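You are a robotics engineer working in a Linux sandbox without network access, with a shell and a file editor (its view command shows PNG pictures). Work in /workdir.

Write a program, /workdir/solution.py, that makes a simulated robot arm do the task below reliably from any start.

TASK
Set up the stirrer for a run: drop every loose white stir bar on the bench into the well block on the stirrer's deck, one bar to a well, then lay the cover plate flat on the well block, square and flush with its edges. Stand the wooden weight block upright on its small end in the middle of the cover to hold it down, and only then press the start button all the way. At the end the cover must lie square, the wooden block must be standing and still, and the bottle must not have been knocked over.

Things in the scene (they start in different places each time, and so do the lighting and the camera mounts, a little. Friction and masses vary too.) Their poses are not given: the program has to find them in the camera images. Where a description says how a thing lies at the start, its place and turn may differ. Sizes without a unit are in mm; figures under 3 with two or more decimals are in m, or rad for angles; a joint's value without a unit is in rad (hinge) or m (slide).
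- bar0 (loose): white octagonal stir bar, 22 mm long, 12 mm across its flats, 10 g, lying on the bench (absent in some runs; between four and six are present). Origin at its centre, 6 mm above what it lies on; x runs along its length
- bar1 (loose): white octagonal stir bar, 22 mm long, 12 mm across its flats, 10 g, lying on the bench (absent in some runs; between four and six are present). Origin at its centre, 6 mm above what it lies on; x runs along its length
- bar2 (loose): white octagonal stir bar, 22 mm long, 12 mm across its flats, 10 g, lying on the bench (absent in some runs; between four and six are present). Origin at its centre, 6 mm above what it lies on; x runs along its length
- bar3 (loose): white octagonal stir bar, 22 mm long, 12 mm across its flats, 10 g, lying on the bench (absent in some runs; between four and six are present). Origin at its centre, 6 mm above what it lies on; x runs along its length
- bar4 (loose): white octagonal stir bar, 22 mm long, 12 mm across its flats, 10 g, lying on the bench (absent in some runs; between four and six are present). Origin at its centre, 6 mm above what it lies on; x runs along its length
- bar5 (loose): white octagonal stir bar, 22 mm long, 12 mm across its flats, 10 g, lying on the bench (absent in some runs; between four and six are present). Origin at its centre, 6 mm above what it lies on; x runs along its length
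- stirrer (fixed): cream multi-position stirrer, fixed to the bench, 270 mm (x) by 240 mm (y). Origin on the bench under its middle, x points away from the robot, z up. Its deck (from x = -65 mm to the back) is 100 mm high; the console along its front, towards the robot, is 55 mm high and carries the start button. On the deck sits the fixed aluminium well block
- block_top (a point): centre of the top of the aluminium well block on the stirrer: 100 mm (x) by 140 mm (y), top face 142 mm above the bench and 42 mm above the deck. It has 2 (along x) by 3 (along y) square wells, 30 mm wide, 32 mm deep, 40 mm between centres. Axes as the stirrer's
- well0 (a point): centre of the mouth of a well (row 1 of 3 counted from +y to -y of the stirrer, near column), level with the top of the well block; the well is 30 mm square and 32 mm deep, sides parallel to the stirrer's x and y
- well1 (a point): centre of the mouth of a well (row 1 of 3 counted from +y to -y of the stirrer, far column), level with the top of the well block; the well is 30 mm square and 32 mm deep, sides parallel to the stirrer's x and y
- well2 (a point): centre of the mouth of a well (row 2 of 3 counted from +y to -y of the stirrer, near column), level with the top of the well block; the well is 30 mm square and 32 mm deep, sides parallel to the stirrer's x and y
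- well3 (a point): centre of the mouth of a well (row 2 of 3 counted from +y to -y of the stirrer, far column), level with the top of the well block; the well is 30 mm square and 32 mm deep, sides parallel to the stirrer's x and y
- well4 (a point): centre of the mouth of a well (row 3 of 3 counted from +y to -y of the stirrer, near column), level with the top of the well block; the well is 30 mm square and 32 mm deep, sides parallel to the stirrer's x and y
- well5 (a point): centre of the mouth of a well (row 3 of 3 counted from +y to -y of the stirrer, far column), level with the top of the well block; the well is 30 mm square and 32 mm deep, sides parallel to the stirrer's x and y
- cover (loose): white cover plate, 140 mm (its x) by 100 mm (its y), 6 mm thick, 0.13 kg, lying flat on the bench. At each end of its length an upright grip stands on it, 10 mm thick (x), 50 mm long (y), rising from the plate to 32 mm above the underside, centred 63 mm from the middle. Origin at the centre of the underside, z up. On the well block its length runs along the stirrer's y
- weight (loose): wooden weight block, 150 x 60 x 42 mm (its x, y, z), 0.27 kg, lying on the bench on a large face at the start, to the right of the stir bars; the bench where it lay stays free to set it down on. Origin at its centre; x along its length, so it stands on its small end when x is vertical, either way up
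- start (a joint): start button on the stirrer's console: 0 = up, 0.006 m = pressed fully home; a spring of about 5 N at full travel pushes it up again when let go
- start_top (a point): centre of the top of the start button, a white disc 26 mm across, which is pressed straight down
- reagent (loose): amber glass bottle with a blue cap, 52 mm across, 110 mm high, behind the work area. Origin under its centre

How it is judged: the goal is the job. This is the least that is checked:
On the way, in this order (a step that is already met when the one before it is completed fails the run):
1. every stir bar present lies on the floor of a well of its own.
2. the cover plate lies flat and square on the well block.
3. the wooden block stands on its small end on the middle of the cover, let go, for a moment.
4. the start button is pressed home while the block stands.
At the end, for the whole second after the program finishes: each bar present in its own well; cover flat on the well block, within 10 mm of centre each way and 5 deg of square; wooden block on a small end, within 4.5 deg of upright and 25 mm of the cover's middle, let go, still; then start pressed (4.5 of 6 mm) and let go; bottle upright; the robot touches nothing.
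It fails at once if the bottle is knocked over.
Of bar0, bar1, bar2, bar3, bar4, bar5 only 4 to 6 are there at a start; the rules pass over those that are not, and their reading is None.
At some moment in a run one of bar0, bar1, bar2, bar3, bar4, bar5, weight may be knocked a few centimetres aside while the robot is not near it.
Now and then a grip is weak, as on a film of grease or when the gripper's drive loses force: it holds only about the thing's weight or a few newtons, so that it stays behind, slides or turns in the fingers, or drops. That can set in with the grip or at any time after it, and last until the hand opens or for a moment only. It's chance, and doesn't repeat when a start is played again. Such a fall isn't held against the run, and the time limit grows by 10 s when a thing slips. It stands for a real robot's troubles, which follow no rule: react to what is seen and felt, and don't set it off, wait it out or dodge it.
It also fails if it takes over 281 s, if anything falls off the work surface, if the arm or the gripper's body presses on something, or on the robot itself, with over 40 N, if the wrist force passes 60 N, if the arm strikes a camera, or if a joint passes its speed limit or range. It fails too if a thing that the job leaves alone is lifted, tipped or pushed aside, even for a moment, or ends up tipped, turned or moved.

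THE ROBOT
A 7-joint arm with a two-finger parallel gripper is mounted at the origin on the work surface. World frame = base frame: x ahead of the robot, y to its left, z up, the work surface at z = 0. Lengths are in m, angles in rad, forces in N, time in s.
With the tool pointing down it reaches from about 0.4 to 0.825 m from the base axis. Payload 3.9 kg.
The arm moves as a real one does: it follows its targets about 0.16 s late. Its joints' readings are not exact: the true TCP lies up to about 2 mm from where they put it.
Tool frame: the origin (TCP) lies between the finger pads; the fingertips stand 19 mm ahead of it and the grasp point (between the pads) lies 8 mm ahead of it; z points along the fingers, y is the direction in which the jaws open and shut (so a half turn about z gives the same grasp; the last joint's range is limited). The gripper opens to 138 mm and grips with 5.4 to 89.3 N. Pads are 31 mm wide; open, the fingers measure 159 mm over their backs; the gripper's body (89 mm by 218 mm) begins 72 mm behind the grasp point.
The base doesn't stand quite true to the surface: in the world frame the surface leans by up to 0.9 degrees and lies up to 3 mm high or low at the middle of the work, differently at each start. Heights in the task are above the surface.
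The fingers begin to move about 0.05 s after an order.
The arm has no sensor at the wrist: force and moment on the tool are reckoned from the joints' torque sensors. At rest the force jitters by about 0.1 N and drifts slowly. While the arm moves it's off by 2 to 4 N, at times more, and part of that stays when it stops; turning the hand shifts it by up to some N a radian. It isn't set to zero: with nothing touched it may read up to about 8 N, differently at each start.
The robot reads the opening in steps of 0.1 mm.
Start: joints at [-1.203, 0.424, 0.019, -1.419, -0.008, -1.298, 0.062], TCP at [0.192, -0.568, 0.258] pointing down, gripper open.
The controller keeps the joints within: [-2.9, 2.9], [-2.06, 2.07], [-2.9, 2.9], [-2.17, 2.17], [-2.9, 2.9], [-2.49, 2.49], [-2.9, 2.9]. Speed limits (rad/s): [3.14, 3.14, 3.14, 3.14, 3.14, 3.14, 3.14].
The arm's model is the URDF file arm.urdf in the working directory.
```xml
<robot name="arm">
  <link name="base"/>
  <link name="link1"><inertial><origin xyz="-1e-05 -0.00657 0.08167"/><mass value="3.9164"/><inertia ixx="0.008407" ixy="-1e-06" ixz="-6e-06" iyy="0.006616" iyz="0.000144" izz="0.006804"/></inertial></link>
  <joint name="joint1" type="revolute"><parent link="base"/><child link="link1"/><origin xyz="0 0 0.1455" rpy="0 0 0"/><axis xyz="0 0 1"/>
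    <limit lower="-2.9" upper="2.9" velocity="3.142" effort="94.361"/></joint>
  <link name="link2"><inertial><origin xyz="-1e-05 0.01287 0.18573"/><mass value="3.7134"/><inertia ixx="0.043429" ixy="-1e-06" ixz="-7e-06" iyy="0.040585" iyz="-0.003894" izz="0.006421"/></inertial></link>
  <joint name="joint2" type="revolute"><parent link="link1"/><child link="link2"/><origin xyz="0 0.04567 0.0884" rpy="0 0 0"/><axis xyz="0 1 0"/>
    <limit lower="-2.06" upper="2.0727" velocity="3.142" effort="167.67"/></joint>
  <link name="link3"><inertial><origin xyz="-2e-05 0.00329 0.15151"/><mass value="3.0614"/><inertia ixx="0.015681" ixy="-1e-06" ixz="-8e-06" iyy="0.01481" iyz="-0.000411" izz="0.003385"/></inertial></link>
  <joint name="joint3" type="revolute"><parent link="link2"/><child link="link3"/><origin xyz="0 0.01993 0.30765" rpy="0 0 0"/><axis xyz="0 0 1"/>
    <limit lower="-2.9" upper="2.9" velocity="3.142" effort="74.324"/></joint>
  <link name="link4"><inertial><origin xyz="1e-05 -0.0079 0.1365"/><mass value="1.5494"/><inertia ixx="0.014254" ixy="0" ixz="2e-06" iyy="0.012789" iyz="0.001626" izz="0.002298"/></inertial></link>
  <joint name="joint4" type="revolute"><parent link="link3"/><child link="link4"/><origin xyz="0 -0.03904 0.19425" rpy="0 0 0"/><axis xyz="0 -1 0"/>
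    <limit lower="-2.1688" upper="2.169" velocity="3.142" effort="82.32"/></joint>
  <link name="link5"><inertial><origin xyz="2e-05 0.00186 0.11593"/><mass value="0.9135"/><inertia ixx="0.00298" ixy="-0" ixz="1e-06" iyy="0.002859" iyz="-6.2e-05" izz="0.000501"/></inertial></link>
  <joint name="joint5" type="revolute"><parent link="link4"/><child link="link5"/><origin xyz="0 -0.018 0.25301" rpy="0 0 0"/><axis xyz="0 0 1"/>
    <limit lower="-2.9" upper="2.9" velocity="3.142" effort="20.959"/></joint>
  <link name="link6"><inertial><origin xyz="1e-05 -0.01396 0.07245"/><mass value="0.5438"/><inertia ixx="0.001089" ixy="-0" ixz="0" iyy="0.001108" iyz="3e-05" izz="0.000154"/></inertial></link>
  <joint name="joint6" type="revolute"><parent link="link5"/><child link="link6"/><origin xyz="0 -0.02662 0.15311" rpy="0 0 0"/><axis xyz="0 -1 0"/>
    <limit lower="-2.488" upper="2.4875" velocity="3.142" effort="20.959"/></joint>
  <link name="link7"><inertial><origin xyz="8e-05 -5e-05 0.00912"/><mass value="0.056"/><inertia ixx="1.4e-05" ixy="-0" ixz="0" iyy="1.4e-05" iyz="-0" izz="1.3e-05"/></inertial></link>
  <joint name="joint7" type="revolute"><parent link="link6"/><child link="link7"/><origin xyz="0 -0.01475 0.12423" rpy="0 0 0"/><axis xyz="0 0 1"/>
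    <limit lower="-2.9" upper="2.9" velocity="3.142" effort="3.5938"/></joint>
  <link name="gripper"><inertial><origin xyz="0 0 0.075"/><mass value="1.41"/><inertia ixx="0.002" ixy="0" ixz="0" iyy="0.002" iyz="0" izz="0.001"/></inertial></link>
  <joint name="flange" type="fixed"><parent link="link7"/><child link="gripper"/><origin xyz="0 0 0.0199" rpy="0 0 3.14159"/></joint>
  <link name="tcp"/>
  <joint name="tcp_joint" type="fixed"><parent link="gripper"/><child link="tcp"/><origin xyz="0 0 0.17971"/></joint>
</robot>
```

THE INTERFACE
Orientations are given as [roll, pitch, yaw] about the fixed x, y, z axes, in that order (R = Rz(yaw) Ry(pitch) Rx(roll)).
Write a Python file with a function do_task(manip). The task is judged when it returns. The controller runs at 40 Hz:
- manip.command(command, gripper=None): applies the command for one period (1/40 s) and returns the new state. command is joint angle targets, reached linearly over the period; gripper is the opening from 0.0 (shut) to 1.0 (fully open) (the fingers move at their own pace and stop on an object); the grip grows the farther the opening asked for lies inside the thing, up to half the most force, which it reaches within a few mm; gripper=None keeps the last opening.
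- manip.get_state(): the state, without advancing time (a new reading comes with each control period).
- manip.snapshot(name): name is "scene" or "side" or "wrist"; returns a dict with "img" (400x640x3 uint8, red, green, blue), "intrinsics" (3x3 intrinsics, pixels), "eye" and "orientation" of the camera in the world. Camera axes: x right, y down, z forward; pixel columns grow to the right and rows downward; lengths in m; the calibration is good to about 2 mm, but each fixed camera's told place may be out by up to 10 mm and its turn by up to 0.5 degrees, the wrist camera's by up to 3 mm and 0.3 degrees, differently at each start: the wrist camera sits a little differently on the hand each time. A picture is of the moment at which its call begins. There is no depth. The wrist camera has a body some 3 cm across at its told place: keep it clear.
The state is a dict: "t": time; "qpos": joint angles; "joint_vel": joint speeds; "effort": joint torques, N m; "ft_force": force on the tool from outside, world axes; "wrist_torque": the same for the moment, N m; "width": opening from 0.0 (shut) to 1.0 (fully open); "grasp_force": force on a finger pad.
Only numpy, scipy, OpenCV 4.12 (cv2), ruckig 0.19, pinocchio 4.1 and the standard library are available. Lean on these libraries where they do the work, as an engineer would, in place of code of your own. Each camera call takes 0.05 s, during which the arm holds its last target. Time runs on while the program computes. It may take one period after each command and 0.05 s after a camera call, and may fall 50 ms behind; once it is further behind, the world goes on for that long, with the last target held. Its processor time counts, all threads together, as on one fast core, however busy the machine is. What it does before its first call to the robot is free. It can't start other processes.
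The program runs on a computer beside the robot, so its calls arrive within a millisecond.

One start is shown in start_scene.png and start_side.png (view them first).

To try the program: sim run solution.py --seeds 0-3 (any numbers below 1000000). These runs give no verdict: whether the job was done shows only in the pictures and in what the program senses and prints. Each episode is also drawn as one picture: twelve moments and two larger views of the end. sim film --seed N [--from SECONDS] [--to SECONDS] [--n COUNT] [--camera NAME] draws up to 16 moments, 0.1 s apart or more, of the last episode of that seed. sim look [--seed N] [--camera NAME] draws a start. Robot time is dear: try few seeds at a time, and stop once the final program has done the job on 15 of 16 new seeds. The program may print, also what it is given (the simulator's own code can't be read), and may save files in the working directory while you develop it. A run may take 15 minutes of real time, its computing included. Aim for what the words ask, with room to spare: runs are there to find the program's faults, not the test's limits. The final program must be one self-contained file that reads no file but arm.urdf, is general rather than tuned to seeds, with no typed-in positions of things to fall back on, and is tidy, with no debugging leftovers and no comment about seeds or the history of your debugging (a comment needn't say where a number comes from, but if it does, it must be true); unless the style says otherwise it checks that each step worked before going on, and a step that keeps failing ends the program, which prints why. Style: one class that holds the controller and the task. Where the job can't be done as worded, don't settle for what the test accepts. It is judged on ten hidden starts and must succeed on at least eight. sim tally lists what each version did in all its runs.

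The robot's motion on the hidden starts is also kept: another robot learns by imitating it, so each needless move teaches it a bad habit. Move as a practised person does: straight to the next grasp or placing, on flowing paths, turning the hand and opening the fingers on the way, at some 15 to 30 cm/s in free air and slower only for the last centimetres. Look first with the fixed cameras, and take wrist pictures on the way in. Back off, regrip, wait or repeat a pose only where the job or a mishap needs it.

```bash
cd /workdir; ls -la; cat arm.urdf | head -5; sim --help; nproc; python -V
```

View /workdir/start_scene.png

View /workdir/start_side.png

```text
total 696
drwxr-xr-x  3 agent agent   4096 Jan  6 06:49 .
drwxr-xr-x 23 root  root    4096 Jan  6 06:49 ..
-rw-r--r--  1 agent agent   3475 Jan  1  1970 arm.urdf
drwxr-xr-x  2 agent agent   4096 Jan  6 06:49 pics
-rw-r--r--  1 agent agent 371575 Jan  1  1970 start_scene.png
-rw-r--r--  1 agent agent 323250 Jan  1  1970 start_side.png
<robot name="arm">
  <link name="base"/>
  <link name="link1"><inertial><origin xyz="-1e-05 -0.00657 0.08167"/><mass value="3.9164"/><inertia ixx="0.008407" ixy="-1e-06" ixz="-6e-06" iyy="0.006616" iyz="0.000144" izz="0.006804"/></inertial></link>
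  <joint name="joint1" type="revolute"><parent link="base"/><child link="link1"/><origin xyz="0 0 0.1455" rpy="0 0 0"/><axis xyz="0 0 1"/>
    <limit lower="-2.9" upper="2.9" velocity="3.142" effort="94.361"/></joint>
usage: sim [-h] {run,look,film,tally} ...

positional arguments:
  {run,look,film,tally}

options:
  -h, --help            show this help message and exit
4
Python 3.13.15
```

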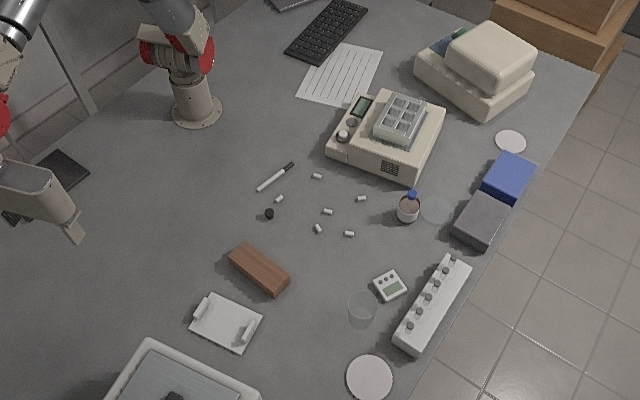

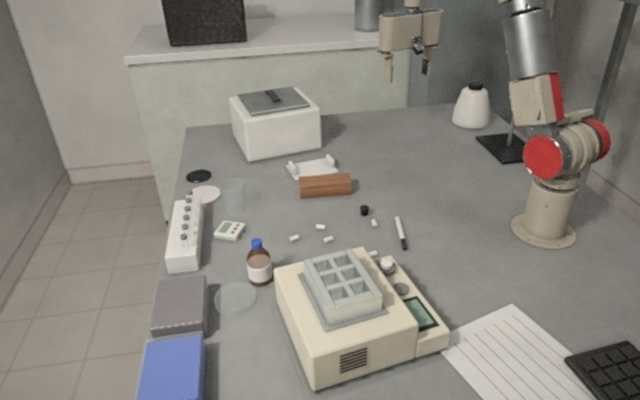

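```bash
cd /workdir; for c in run look film tally; do sim $c --help; done; ls pics; sim tally
```

```text
usage: sim run [-h] [--seeds SEEDS] [--film] program

positional arguments:
  program

options:
  -h, --help     show this help message and exit
  --seeds SEEDS
  --film
usage: sim look [-h] [--seed SEED] [--camera CAMERA]

options:
  -h, --help       show this help message and exit
  --seed SEED
  --camera CAMERA
usage: sim film [-h] [--seed SEED] [--from START] [--to STOP] [--n N]
                [--camera CAMERA]

options:
  -h, --help       show this help message and exit
  --seed SEED
  --from START
  --to STOP
  --n N
  --camera CAMERA
usage: sim tally [-h] [program]

positional arguments:
  program

options:
  -h, --help  show this help message and exit
no runs yet
```

```bash
cd /workdir; for s in 1 2 3 4 5 6; do sim look --seed $s; done; sim look --seed 1 --camera wrist; ls pics
```

```text
picture: /workdir/pics/look_1.png
picture: /workdir/pics/look_2.png
picture: /workdir/pics/look_3.png
picture: /workdir/pics/look_4.png
picture: /workdir/pics/look_5.png
picture: /workdir/pics/look_6.png
picture: /workdir/pics/look_7.png
look_1.png
look_2.png
look_3.png
look_4.png
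look_5.png
look_6.png
look_7.png
```

```bash
cd /workdir; python -c "
import cv2,numpy as np
ims=[cv2.imread(f'pics/look_{i}.png') for i in range(1,8)]
print([i.shape for i in ims])
cv2.imwrite('m.png',np.vstack([np.hstack(ims[0:2]),np.hstack(ims[2:4]),np.hstack(ims[4:6])]))
"
```

View /workdir/m.png

View /workdir/pics/look_7.png

```text
[(400, 640, 3), (400, 640, 3), (400, 640, 3), (400, 640, 3), (400, 640, 3), (400, 640, 3), (400, 640, 3)]
```

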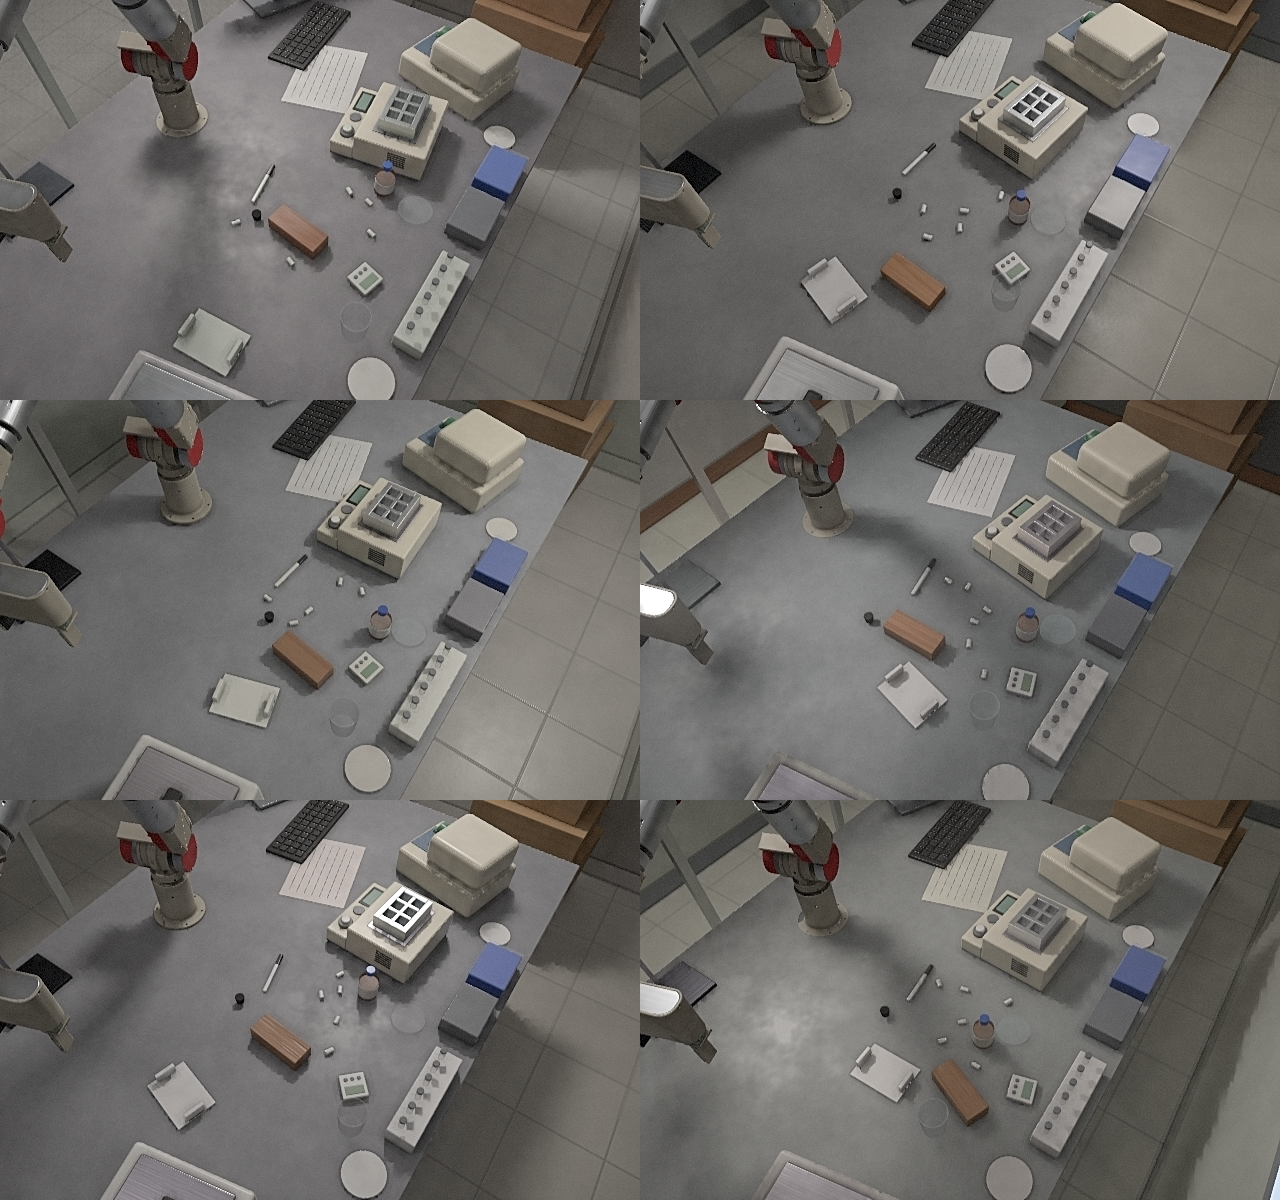

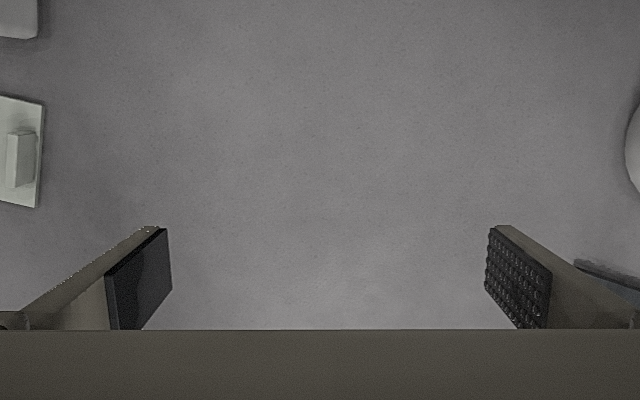

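```bash
cd /workdir; mkdir -p data; cat > probe0.py <<'E'
import numpy as np, pickle, time, os
def do_task(m):
    s=m.get_state(); print(s)
    d={n:m.snapshot(n) for n in("scene","side","wrist")}
    for n in d: print(n,{k:v for k,v in d[n].items() if k!='img'})
    d['state']=s
    pickle.dump(d,open(f'data/p0_{time.time_ns()}.pkl','wb'))
    print(os.getcwd())
E
sim run probe0.py --seeds 1; ls data
```

```text
seed 1: ran (1.45 s)
  peaks (forces smoothed over 0.04 s; joint_speed as a share of its limit): {'wrist_N': 2.84, 'joint_speed': 0.01}
  printed:
    {'t': 0.0, 'qpos': array([-1.20823757,  0.43335955,  0.02569191, -1.42749961, -0.00390585,
           -1.29491672,  0.06065231]), 'joint_vel': array([-0.00588438, -0.031963  , -0.00653333,  0.03257804, -0.01427027,
            0.01411465,  0.00316221]), 'effort': array([ 1.26656552e+00, -2.93256282e+01, -8.67553637e-01,  1.15876206e+01,
           -4.91463095e-01, -7.09998995e-01, -6.64606179e-03]), 'ft_force': array([-0.22429842, -3.67336093, -1.00495124]), 'wrist_torque': array([-0.01073617, -0.00210103, -0.02780503]), 'grasp_force': 0.0, 'width': 1.0000436109899693}
    scene {'intrinsics': array([[496.68516872,   0.        , 319.50221857],
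           [  0.        , 496.68516872, 195.73884303],
           [  0.        ,   0.        ,   1.        ]]), 'eye': array([ 0.94382908, -0.67203022,  1.06888254]), 'orientation': array([-2.50563569,  0.00343375,  0.57882017])}
    side {'intrinsics': array([[480.69242012,   0.        , 325.81235177],
           [  0.        , 480.69242012, 195.66173029],
           [  0.        ,   0.        ,   1.        ]]), 'eye': array([0.69273395, 0.89250362, 0.70174925]), 'orientation': array([-2.11481515,  0.0053884 ,  2.99861251])}
    wrist {'intrinsics': array([[432.61181509,   0.        , 324.16314037],
           [  0.        , 432.61181509, 196.34829308],
           [  0.        ,   0.        ,   1.        ]]), 'eye': array([ 0.21765305, -0.63242418,  0.40454202]), 'orientation': array([ 2.88791306,  0.00670631, -2.81607728])}
    /workdir
1 run
p0_1799218347407605956.pkl
```

```bash
cd /workdir; cat > kin.py <<'E'
import numpy as np, pinocchio as pin, cv2
from scipy.spatial.transform import Rotation as Rot
model=pin.buildModelFromUrdf('arm.urdf'); data=model.createData(); F=model.getFrameId('tcp')
def fk(q):
    pin.framesForwardKinematics(model,data,np.asarray(q)); return data.oMf[F].homogeneous.copy()
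def camT(s):
    T=np.eye(4);T[:3,:3]=Rot.from_euler('xyz',s['orientation']).as_matrix();T[:3,3]=s['eye'];return T
def ortho(s,z,x0=0.2,x1=1.0,y0=-0.65,y1=0.55,res=0.001):
    xs=np.arange(x1,x0,-res);ys=np.arange(y1,y0,-res)
    X,Y=np.meshgrid(xs,ys,indexing='ij');P=np.stack([X,Y,np.full_like(X,z)],-1)
    T=camT(s);c=(P-T[:3,3])@T[:3,:3];u=c@s['intrinsics'].T;u=(u[...,:2]/u[...,2:]).astype(np.float32)
    return cv2.remap(s['img'],u[...,0],u[...,1],cv2.INTER_CUBIC)
E
python -c "
from kin import *
import pickle,glob
np.set_printoptions(precision=4,suppress=True)
d=pickle.load(open(glob.glob('data/p0*')[0],'rb'))
T=fk(d['state']['qpos']);print(T);print(np.linalg.inv(T)@camT(d['wrist']))
cv2.imwrite('m.png',np.vstack([ortho(d['scene'],0),ortho(d['side'],0)])[...,::-1])
"
```

View /workdir/m.png

```text
[[ 0.3206 -0.9472  0.0012  0.193 ]
 [-0.9471 -0.3206  0.0157 -0.5659]
 [-0.0144 -0.0062 -0.9999  0.2486]
 [ 0.      0.      0.      1.    ]]
[[-0.0008 -0.9715 -0.237   0.0687]
 [ 1.     -0.0007 -0.0007 -0.003 ]
 [ 0.0005 -0.237   0.9715 -0.1569]
 [ 0.      0.      0.      1.    ]]
```

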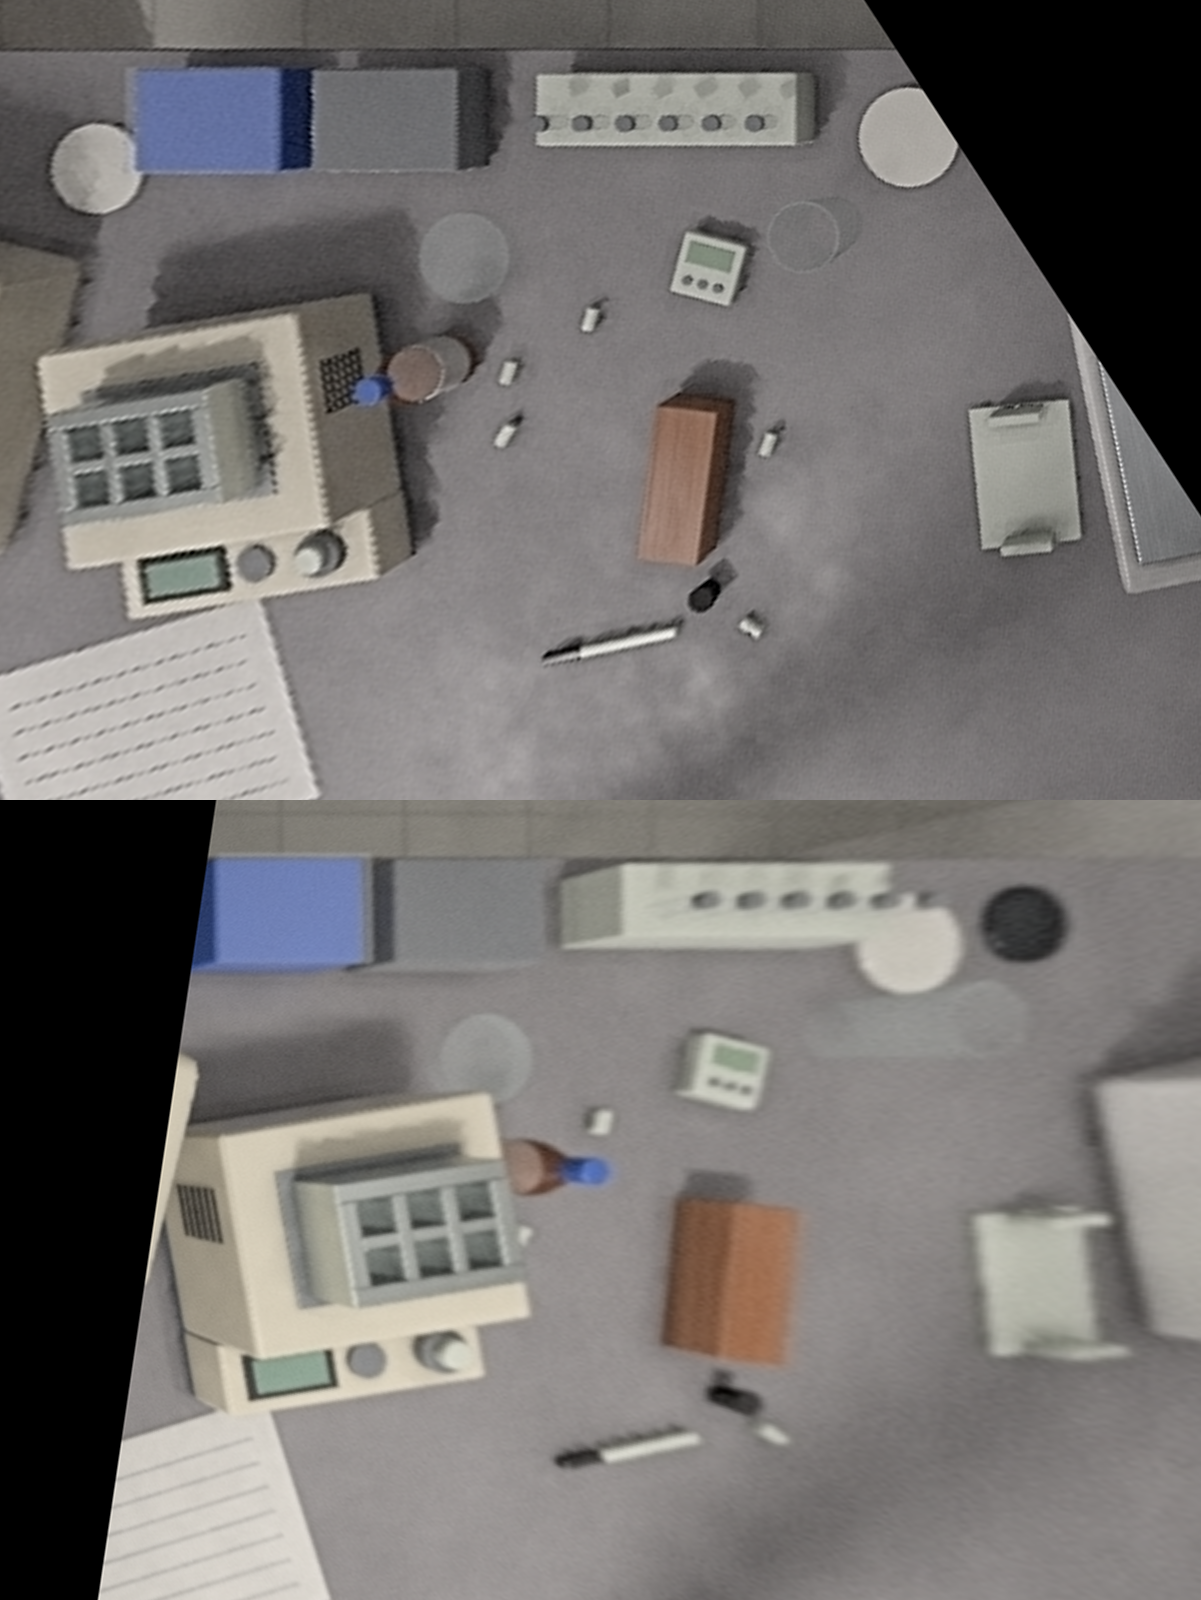

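```bash
cd /workdir; cat > probe1.py <<'E'
import numpy as np, pickle, time, pinocchio as pin
from scipy.spatial.transform import Rotation as Rot
model=pin.buildModelFromUrdf('arm.urdf'); data=model.createData(); F=model.getFrameId('tcp')
def fk(q):
    pin.framesForwardKinematics(model,data,np.asarray(q)); return data.oMf[F].copy()
def ik(p,q):
    R=Rot.from_euler('ZYX',[p[3],p[4],np.pi]).as_matrix()
    for i in range(4):
        T=fk(q);e=np.r_[p[:3]-T.translation,pin.log3(R@T.rotation.T)]
        J=pin.computeFrameJacobian(model,data,q,F,pin.LOCAL_WORLD_ALIGNED)
        Jp=np.linalg.pinv(J);n=np.zeros(7);n[2]=-0.03*q[2]
        q=q+Jp@e+(n-Jp@J@n)
    return q
def do_task(m):
    s=m.get_state(); q=s['qpos'].copy(); log=[]; shots=[]
    def snap(n,tag):
        st=m.get_state(); d=m.snapshot(n); d.update(name=n,tag=tag,state=st); shots.append(d)
    for n in("scene","side","wrist"): snap(n,'start')
    T=fk(q); p=np.r_[T.translation,np.arctan2(T.rotation[1,0],T.rotation[0,0]),0]
    def go(t,T,g=None,hold=0.5,mid=False):
        nonlocal p,q
        t=np.array(t,float);n=int(T*40)
        for i in range(1,n+1+int(hold*40)):
            u=min(1,i/n);x=p+(t-p)*(10*u**3-15*u**4+6*u**5);q=ik(x,q);s=m.command(q,g);log.append((x,q,s))
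            if mid and i==int(n*.7): snap('wrist','moving')
        p=t
    go([.52,-.38,.22,-.5,0],2,1.0);snap('wrist','cover')
    go([.54,-.15,.22,0,0],1.5,.6,mid=True);snap('wrist','weight')
    go([.55,0,.17,0,0],1.2,.25);snap('wrist','bars')
    go([.55,0.02,.26,0,0],.8,.25,0)
    go([.56,.32,.26,0,0],1.8,.0,mid=True);snap('wrist','st');snap('scene','st');snap('side','st')
    go([.56,.32,.26,1.57,0],1.5,.25);snap('wrist','st90')
    go([.45,.25,.2,0,0],1.5,1.0);snap('wrist','btn')
    pickle.dump((log,shots),open(f'data/p1_{time.time_ns()}.pkl','wb'))
E
sim run probe1.py --seeds 1-2; ls data pics
```

```text
seed 1: ran (15.62 s, 0.38 s of it while the program computed)
  peaks (forces smoothed over 0.04 s; joint_speed as a share of its limit): {'wrist_N': 4.15, 'joint_speed': 0.6}
seed 2: ran (15.38 s, 0.13 s of it while the program computed)
  peaks (forces smoothed over 0.04 s; joint_speed as a share of its limit): {'wrist_N': 3.44, 'joint_speed': 0.6}
seed 1 drawn, picture: /workdir/pics/film_3_1.png
seed 2 drawn, picture: /workdir/pics/film_3_2.png
2 run
data:
p0_1799218347407605956.pkl
p1_1799218527802869727.pkl
p1_1799218527976007395.pkl

pics:
film_3_1.png
film_3_2.png
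look_1.png
look_2.png
look_3.png
look_4.png
look_5.png
look_6.png
look_7.png
```

```bash
cd /workdir; cat > a1.py <<'E'
from kin import *
import pickle,glob
np.set_printoptions(precision=4,suppress=True,linewidth=150)
for k,f in enumerate(sorted(glob.glob('data/p1*'))):
    log,shots=pickle.load(open(f,'rb'))
    w=[s for s in shots if s['name']=='wrist']
    for s in w:
        T=np.linalg.inv(fk(s['state']['qpos']))@camT(s);print(s['tag'],T[:3,3],Rot.from_matrix(T[:3,:3]).as_euler('xyz'),s['intrinsics'][[0,0,1],[0,2,2]],s['state']['width'])
    ims=[s['img'][...,::-1] for s in w[1:]]
    cv2.imwrite(f'm{k}.png',np.vstack([np.hstack(ims[i:i+2]) for i in range(0,8,2)]))
    if k==0:
      for x,q,s in log[::6]: print(round(s['t'],2),x[:3],(fk(s['qpos'])[:3,3]-x[:3])*1000,s['ft_force'].round(1),round(s['width'],3),round(s['grasp_force'],1))
E
python a1.py
```

View /workdir/m0.png

View /workdir/m1.png

View /workdir/pics/film_3_1.png

```text
start [ 0.0688 -0.0027 -0.1584] [-0.2364 -0.      1.572 ] [432.6118 324.1631 196.3483] 1.0000436109899693
cover [ 0.0688 -0.0027 -0.1584] [-0.2364 -0.      1.572 ] [432.6118 324.1631 196.3483] 1.0000436109899693
moving [ 0.0688 -0.0027 -0.1584] [-0.2364 -0.      1.572 ] [432.6118 324.1631 196.3483] 0.5998255560401221
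weight [ 0.0688 -0.0027 -0.1584] [-0.2364 -0.      1.572 ] [432.6118 324.1631 196.3483] 0.5998255560401221
bars [ 0.0688 -0.0027 -0.1584] [-0.2364 -0.      1.5719] [432.6118 324.1631 196.3483] 0.24976013955516788
moving [ 0.0688 -0.0027 -0.1584] [-0.2364 -0.      1.572 ] [432.6118 324.1631 196.3483] 0.0030091583078935887
st [ 0.0688 -0.0027 -0.1584] [-0.2364 -0.      1.572 ] [432.6118 324.1631 196.3483] 0.0030091583078935887
st90 [ 0.0688 -0.0027 -0.1584] [-0.2364 -0.      1.572 ] [432.6118 324.1631 196.3483] 0.24976013955516788
btn [ 0.0688 -0.0027 -0.1584] [-0.2364 -0.      1.572 ] [432.6118 324.1631 196.3483] 1.0000436109899693
0.42 [ 0.193  -0.5659  0.2486] [ 0.1573  0.4349 -0.5099] [-0.3 -0.5 -2.8] 1.0 0.0
0.57 [ 0.1949 -0.5648  0.2484] [-0.6674 -0.7478 -3.5478] [ 1.4 -3.1 -2.5] 1.0 0.0
0.72 [ 0.2038 -0.5597  0.2477] [-7.7118 -4.5975 -4.267 ] [-1.3 -3.6 -4.3] 1.0 0.0
0.87 [ 0.2226 -0.549   0.246 ] [-17.9155 -10.3437  -0.8957] [-0.6 -2.5 -2.7] 1.0 0.0
1.02 [ 0.2518 -0.5324  0.2435] [-30.5353 -16.8395   1.8332] [ 0.1 -4.2 -1.9] 1.0 0.0
1.17 [ 0.2898 -0.5108  0.2401] [-38.7561 -21.9818   3.2427] [ 1.3 -1.7 -1.5] 1.0 0.0
1.32 [ 0.3336 -0.486   0.2363] [-44.6713 -25.6648   3.9366] [ 0.7 -3.3 -1.3] 1.0 0.0
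1.47 [ 0.3794 -0.4599  0.2323] [-46.9734 -27.006    6.63  ] [ 3.1 -3.  -2.6] 1.0 0.0
1.62 [ 0.4232 -0.435   0.2285] [-48.429  -22.3139   5.4956] [ 2.   0.7 -2.8] 1.0 0.0
1.77 [ 0.4611 -0.4135  0.2251] [-43.7922 -18.6921   5.0184] [ 2.1 -0.5 -4.2] 1.0 0.0
1.92 [ 0.4903 -0.3969  0.2226] [-32.3908 -13.7941   4.3561] [ 2.2 -0.9 -1.6] 1.0 0.0
2.07 [ 0.5092 -0.3862  0.2209] [-17.5111  -2.0992   3.2419] [ 3.7  0.5 -3.8] 1.0 0.0
2.22 [ 0.5181 -0.3811  0.2202] [-8.4799  0.7418  2.432 ] [ 3.5 -0.2 -1.5] 1.0 0.0
2.37 [ 0.52 -0.38  0.22] [-2.3416  1.2917  0.9303] [ 3.   0.7 -3.5] 1.0 0.0
2.52 [ 0.52 -0.38  0.22] [-0.7891  0.2869  0.1899] [ 1.2  1.3 -3. ] 1.0 0.0
2.67 [ 0.52 -0.38  0.22] [-1.0537 -0.9405 -0.0105] [ 1.5  0.8 -3.1] 1.0 0.0
2.82 [ 0.52 -0.38  0.22] [-1.9763 -2.494  -0.0485] [ 1.9  1.6 -3.5] 1.0 0.0
3.02 [ 0.52   -0.3797  0.22  ] [-3.0448 -4.1134  0.0115] [ 2.   0.2 -0.9] 0.986 0.0
3.17 [ 0.5205 -0.3739  0.22  ] [-1.2339 -6.7037  0.0196] [ 2.5  0.4 -2.9] 0.738 0.0
3.32 [ 0.5221 -0.3562  0.22  ] [  0.8489 -19.2457  -0.7084] [ 3.2 -1.2 -1.5] 0.607 0.0
3.47 [ 0.5247 -0.3259  0.22  ] [ -2.1909 -31.4073  -2.1008] [ 3.4 -0.4 -2.8] 0.6 0.0
3.62 [ 0.5281 -0.2864  0.22  ] [ -3.0226 -39.7175  -0.7041] [ 3.  -0.9 -3.2] 0.6 0.0
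3.77 [ 0.5319 -0.2436  0.22  ] [ -2.9346 -43.3782  -0.0127] [ 1.6  2.7 -3.4] 0.6 0.0
3.92 [ 0.5353 -0.2041  0.22  ] [ -2.3834 -40.3116   0.3411] [ 3.1  2.  -3.1] 0.6 0.0
4.12 [ 0.5379 -0.1738  0.22  ] [ -0.1786 -16.1997   0.7393] [ 3.1  2.4 -0.9] 0.6 0.0
4.27 [ 0.5395 -0.1561  0.22  ] [ -2.0895 -17.5145   0.2879] [ 1.5  2.7 -2.2] 0.6 0.0
4.42 [ 0.54   -0.1503  0.22  ] [-0.8561 -7.8636  0.0633] [ 1.7  0.8 -3.6] 0.6 0.0
4.57 [ 0.54 -0.15  0.22] [1.7804 4.2845 0.0753] [ 3.3  5.7 -3.3] 0.6 0.0
4.72 [ 0.54 -0.15  0.22] [-0.5005 -0.5369  0.3098] [ 2.   4.  -3.2] 0.6 0.0
4.87 [ 0.54 -0.15  0.22] [-2.1066 -3.8192  0.4298] [ 3.2  2.2 -1.4] 0.6 0.0
5.07 [ 0.54 -0.15  0.22] [-1.653  -1.2626  0.6092] [ 2.3  2.7 -2.1] 0.6 0.0
5.22 [ 0.5402 -0.1463  0.2188] [-1.6873 -3.5425  1.8821] [ 2.9  4.2 -0.6] 0.432 0.0
5.37 [ 0.5413 -0.131   0.2137] [ -0.3642 -15.4148   7.0319] [ 1.5  2.5 -0.9] 0.261 0.0
5.52 [ 0.5431 -0.1035  0.2045] [  1.8705 -28.1803  11.1316] [ 3.8  2.7 -1.4] 0.251 0.0
5.67 [ 0.5454 -0.0691  0.193 ] [ -2.7482 -35.7928  12.7372] [ 1.4  1.  -1.9] 0.25 0.0
5.82 [ 0.5476 -0.0363  0.1821] [ -2.1686 -34.4028  12.4357] [ 2.2  3.2 -2.8] 0.25 0.0
5.97 [ 0.5492 -0.0124  0.1741] [ -1.5641 -24.3038   9.6104] [ 1.3  2.6 -2. ] 0.25 0.0
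6.12 [ 0.5499 -0.0014  0.1705] [-0.4439 -6.6413  5.2434] [ 1.5  4.1 -3.1] 0.25 0.0
6.27 [0.55 0.   0.17] [0.0813 0.995  1.3945] [ 0.7  4.3 -3.1] 0.25 0.0
6.42 [0.55 0.   0.17] [0.3187 2.1523 0.2834] [ 0.9  3.4 -2.7] 0.25 0.0
6.57 [0.55 0.   0.17] [ 0.0793 -0.1491  0.0943] [ 4.1  3.9 -3. ] 0.25 0.0
6.72 [0.55 0.   0.17] [-0.1615 -0.703  -0.0734] [ 3.1  3.6 -2.1] 0.25 0.0
6.92 [0.55   0.0006 0.1727] [-0.3797 -0.957  -2.9064] [ 3.5  4.  -2.4] 0.25 0.0
7.07 [0.55   0.0045 0.1903] [ -1.4204  -4.0338 -20.4545] [ 3.2  0.8 -2.9] 0.25 0.0
7.22 [0.55   0.0112 0.2203] [ -4.0532  -9.0063 -34.5582] [ 3.1  3.  -3.1] 0.25 0.0
7.37 [0.55   0.0172 0.2475] [ -2.8332 -12.0969 -32.8205] [ 3.3  1.9 -1. ] 0.25 0.0
7.52 [0.55   0.0199 0.2594] [ -2.2888  -9.7622 -18.5792] [1.5 2.7 0.1] 0.25 0.0
7.67 [0.55   0.0202 0.26  ] [-1.4739 -4.6683 -5.6861] [ 3.4  2.5 -1.8] 0.236 0.0
7.82 [0.5502 0.0248 0.26  ] [-1.1668 -4.1819 -2.1891] [ 2.1  2.2 -1.7] 0.029 0.0
7.97 [0.5506 0.0394 0.26  ] [ -0.9991 -13.7002  -0.9812] [ 4.4  0.4 -1.8] 0.003 0.0
8.12 [0.5515 0.0657 0.26  ] [ -1.1335 -31.6496   0.5741] [ 1.6  1.5 -2. ] 0.003 0.0
8.27 [0.5528 0.1026 0.26  ] [ -1.562  -43.2741   3.7629] [ 0.6  1.3 -2.3] 0.003 0.0
8.42 [0.5542 0.1467 0.26  ] [ -1.5101 -46.2061   4.4471] [ 2.   1.8 -3. ] 0.003 0.0
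8.57 [0.5558 0.1933 0.26  ] [ -2.4033 -44.57     4.5197] [ 2.6  1.2 -2.9] 0.003 0.0
8.72 [0.5572 0.2374 0.26  ] [ -3.2523 -40.5962   4.5873] [ 1.5  3.6 -3.5] 0.003 0.0
8.92 [0.5585 0.2743 0.26  ] [ -3.6785 -19.6461   4.5184] [ 1.   4.4 -2.4] 0.003 0.0
9.07 [0.5594 0.3006 0.26  ] [ -2.66   -20.7851   3.7154] [ 3.   1.2 -1.7] 0.003 0.0
9.22 [0.5598 0.3152 0.26  ] [ -1.8002 -13.5214   1.3134] [ 1.9  3.2 -2.5] 0.003 0.0
9.37 [0.56   0.3198 0.26  ] [-0.2775 -2.9539  0.3963] [ 2.2  2.1 -2.2] 0.003 0.0
9.52 [0.56 0.32 0.26] [ 0.2351 -0.4015  0.0887] [ 3.   2.7 -1.7] 0.003 0.0
9.67 [0.56 0.32 0.26] [ 0.4361 -0.4543  0.1082] [ 3.1  2.8 -1.3] 0.003 0.0
9.82 [0.56 0.32 0.26] [ 0.3351 -0.4011  0.0845] [ 1.8  3.  -0.9] 0.003 0.0
10.12 [0.56 0.32 0.26] [ 0.0903 -0.1054  0.0189] [ 1.7  2.4 -1.9] 0.003 0.0
10.27 [0.56 0.32 0.26] [ 0.0387 -0.0426  0.0078] [ 2.2  1.8 -2.1] 0.171 0.0
10.42 [0.56 0.32 0.26] [ 0.0607 -0.0702  0.0056] [ 2.4  3.2 -2.1] 0.247 0.0
10.57 [0.56 0.32 0.26] [ 0.4849  0.0825 -0.3336] [ 1.7  3.2 -3. ] 0.25 0.0
10.72 [0.56 0.32 0.26] [ 1.7818  1.024  -0.8651] [ 2.   2.9 -1.3] 0.25 0.0
10.87 [0.56 0.32 0.26] [ 3.3469  1.9222 -1.6537] [ 1.5  4.3 -1.8] 0.25 0.0
11.02 [0.56 0.32 0.26] [ 3.3314  1.8274 -2.2429] [ 0.4  6.8 -2.8] 0.25 0.0
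11.17 [0.56 0.32 0.26] [ 3.3306  1.7493 -2.2849] [-1.3  5.5 -0.4] 0.25 0.0
11.32 [0.56 0.32 0.26] [ 3.3117  1.769  -2.2868] [-1.8  7.7 -1.5] 0.25 0.0
11.47 [0.56 0.32 0.26] [ 2.831   1.6711 -2.1307] [-1.9  5.4 -1.9] 0.25 0.0
11.62 [0.56 0.32 0.26] [ 1.5129  0.8073 -1.8763] [-4.7  5.3 -3.3] 0.25 0.0
11.77 [0.56 0.32 0.26] [ 0.0636 -0.0055 -1.5111] [-3.5  6.5 -4.3] 0.25 0.0
11.92 [0.56 0.32 0.26] [-1.0614 -0.6406 -0.9187] [-3.6  4.9 -3.4] 0.25 0.0
12.07 [0.56 0.32 0.26] [-0.9639 -0.6048  0.6445] [-3.2  3.9 -1.9] 0.25 0.0
12.27 [0.5594 0.3196 0.2597] [0.1079 0.0753 1.6941] [-3.6  5.5 -2.1] 0.33 0.0
12.42 [0.5549 0.3168 0.2572] [4.8742 3.0943 3.8762] [-4.3  5.5 -1. ] 0.61 0.0
12.57 [0.5444 0.3101 0.2515] [14.4806  9.1437  5.1066] [-2.9  8.6 -1.1] 0.906 0.0
12.72 [0.5282 0.2998 0.2427] [20.0954 12.9642  6.4003] [-3.3  5.4 -2.1] 0.996 0.0
12.87 [0.5084 0.2872 0.2319] [24.0726 15.6221  8.7576] [-1.2  7.1 -2.4] 1.0 0.0
13.02 [0.4881 0.2743 0.2208] [25.1103 16.3479  9.7824] [-1.1  5.9 -2.1] 1.0 0.0
13.17 [0.4704 0.263  0.2111] [22.6213 14.7458  9.063 ] [ 1.7  4.8 -2. ] 1.0 0.0
13.32 [0.4579 0.255  0.2043] [15.8111 10.5854  6.7042] [ 2.   4.7 -1.5] 1.0 0.0
13.47 [0.4515 0.2509 0.2008] [10.0047  5.5345  3.8368] [ 2.9  2.9 -2.5] 1.0 0.0
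13.62 [0.45 0.25 0.2 ] [4.6638 2.5409 1.0939] [ 0.8  2.8 -3.6] 1.0 0.0
13.77 [0.45 0.25 0.2 ] [ 2.4526  1.2302 -0.1655] [ 3.9  3.8 -4.7] 1.0 0.0
13.92 [0.45 0.25 0.2 ] [ 0.9974  0.6667 -0.2515] [ 2.1  4.1 -4.6] 1.0 0.0
14.07 [0.45 0.25 0.2 ] [0.4328 0.2506 0.0086] [ 2.1  3.6 -2.8] 1.0 0.0
start [ 0.0688 -0.0027 -0.1584] [-0.2364 -0.      1.572 ] [432.6118 324.1631 196.3483] 1.0000436109899693
cover [ 0.0688 -0.0027 -0.1584] [-0.2364 -0.      1.572 ] [432.6118 324.1631 196.3483] 1.0000436109899693
moving [ 0.0688 -0.0027 -0.1584] [-0.2364 -0.      1.572 ] [432.6118 324.1631 196.3483] 0.5998255560401221
weight [ 0.0688 -0.0027 -0.1584] [-0.2364 -0.      1.572 ] [432.6118 324.1631 196.3483] 0.5998255560401221
bars [ 0.0688 -0.0027 -0.1584] [-0.2364 -0.      1.572 ] [432.6118 324.1631 196.3483] 0.24976013955516788
moving [ 0.0688 -0.0027 -0.1584] [-0.2364 -0.      1.572 ] [432.6118 324.1631 196.3483] 0.0030091583078935887
st [ 0.0688 -0.0027 -0.1584] [-0.2364 -0.      1.5719] [432.6118 324.1631 196.3483] 0.0030091583078935887
st90 [ 0.0688 -0.0027 -0.1584] [-0.2364 -0.      1.5719] [432.6118 324.1631 196.3483] 0.24976013955516788
btn [ 0.0688 -0.0027 -0.1584] [-0.2364 -0.      1.572 ] [432.6118 324.1631 196.3483] 1.0000436109899693
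```

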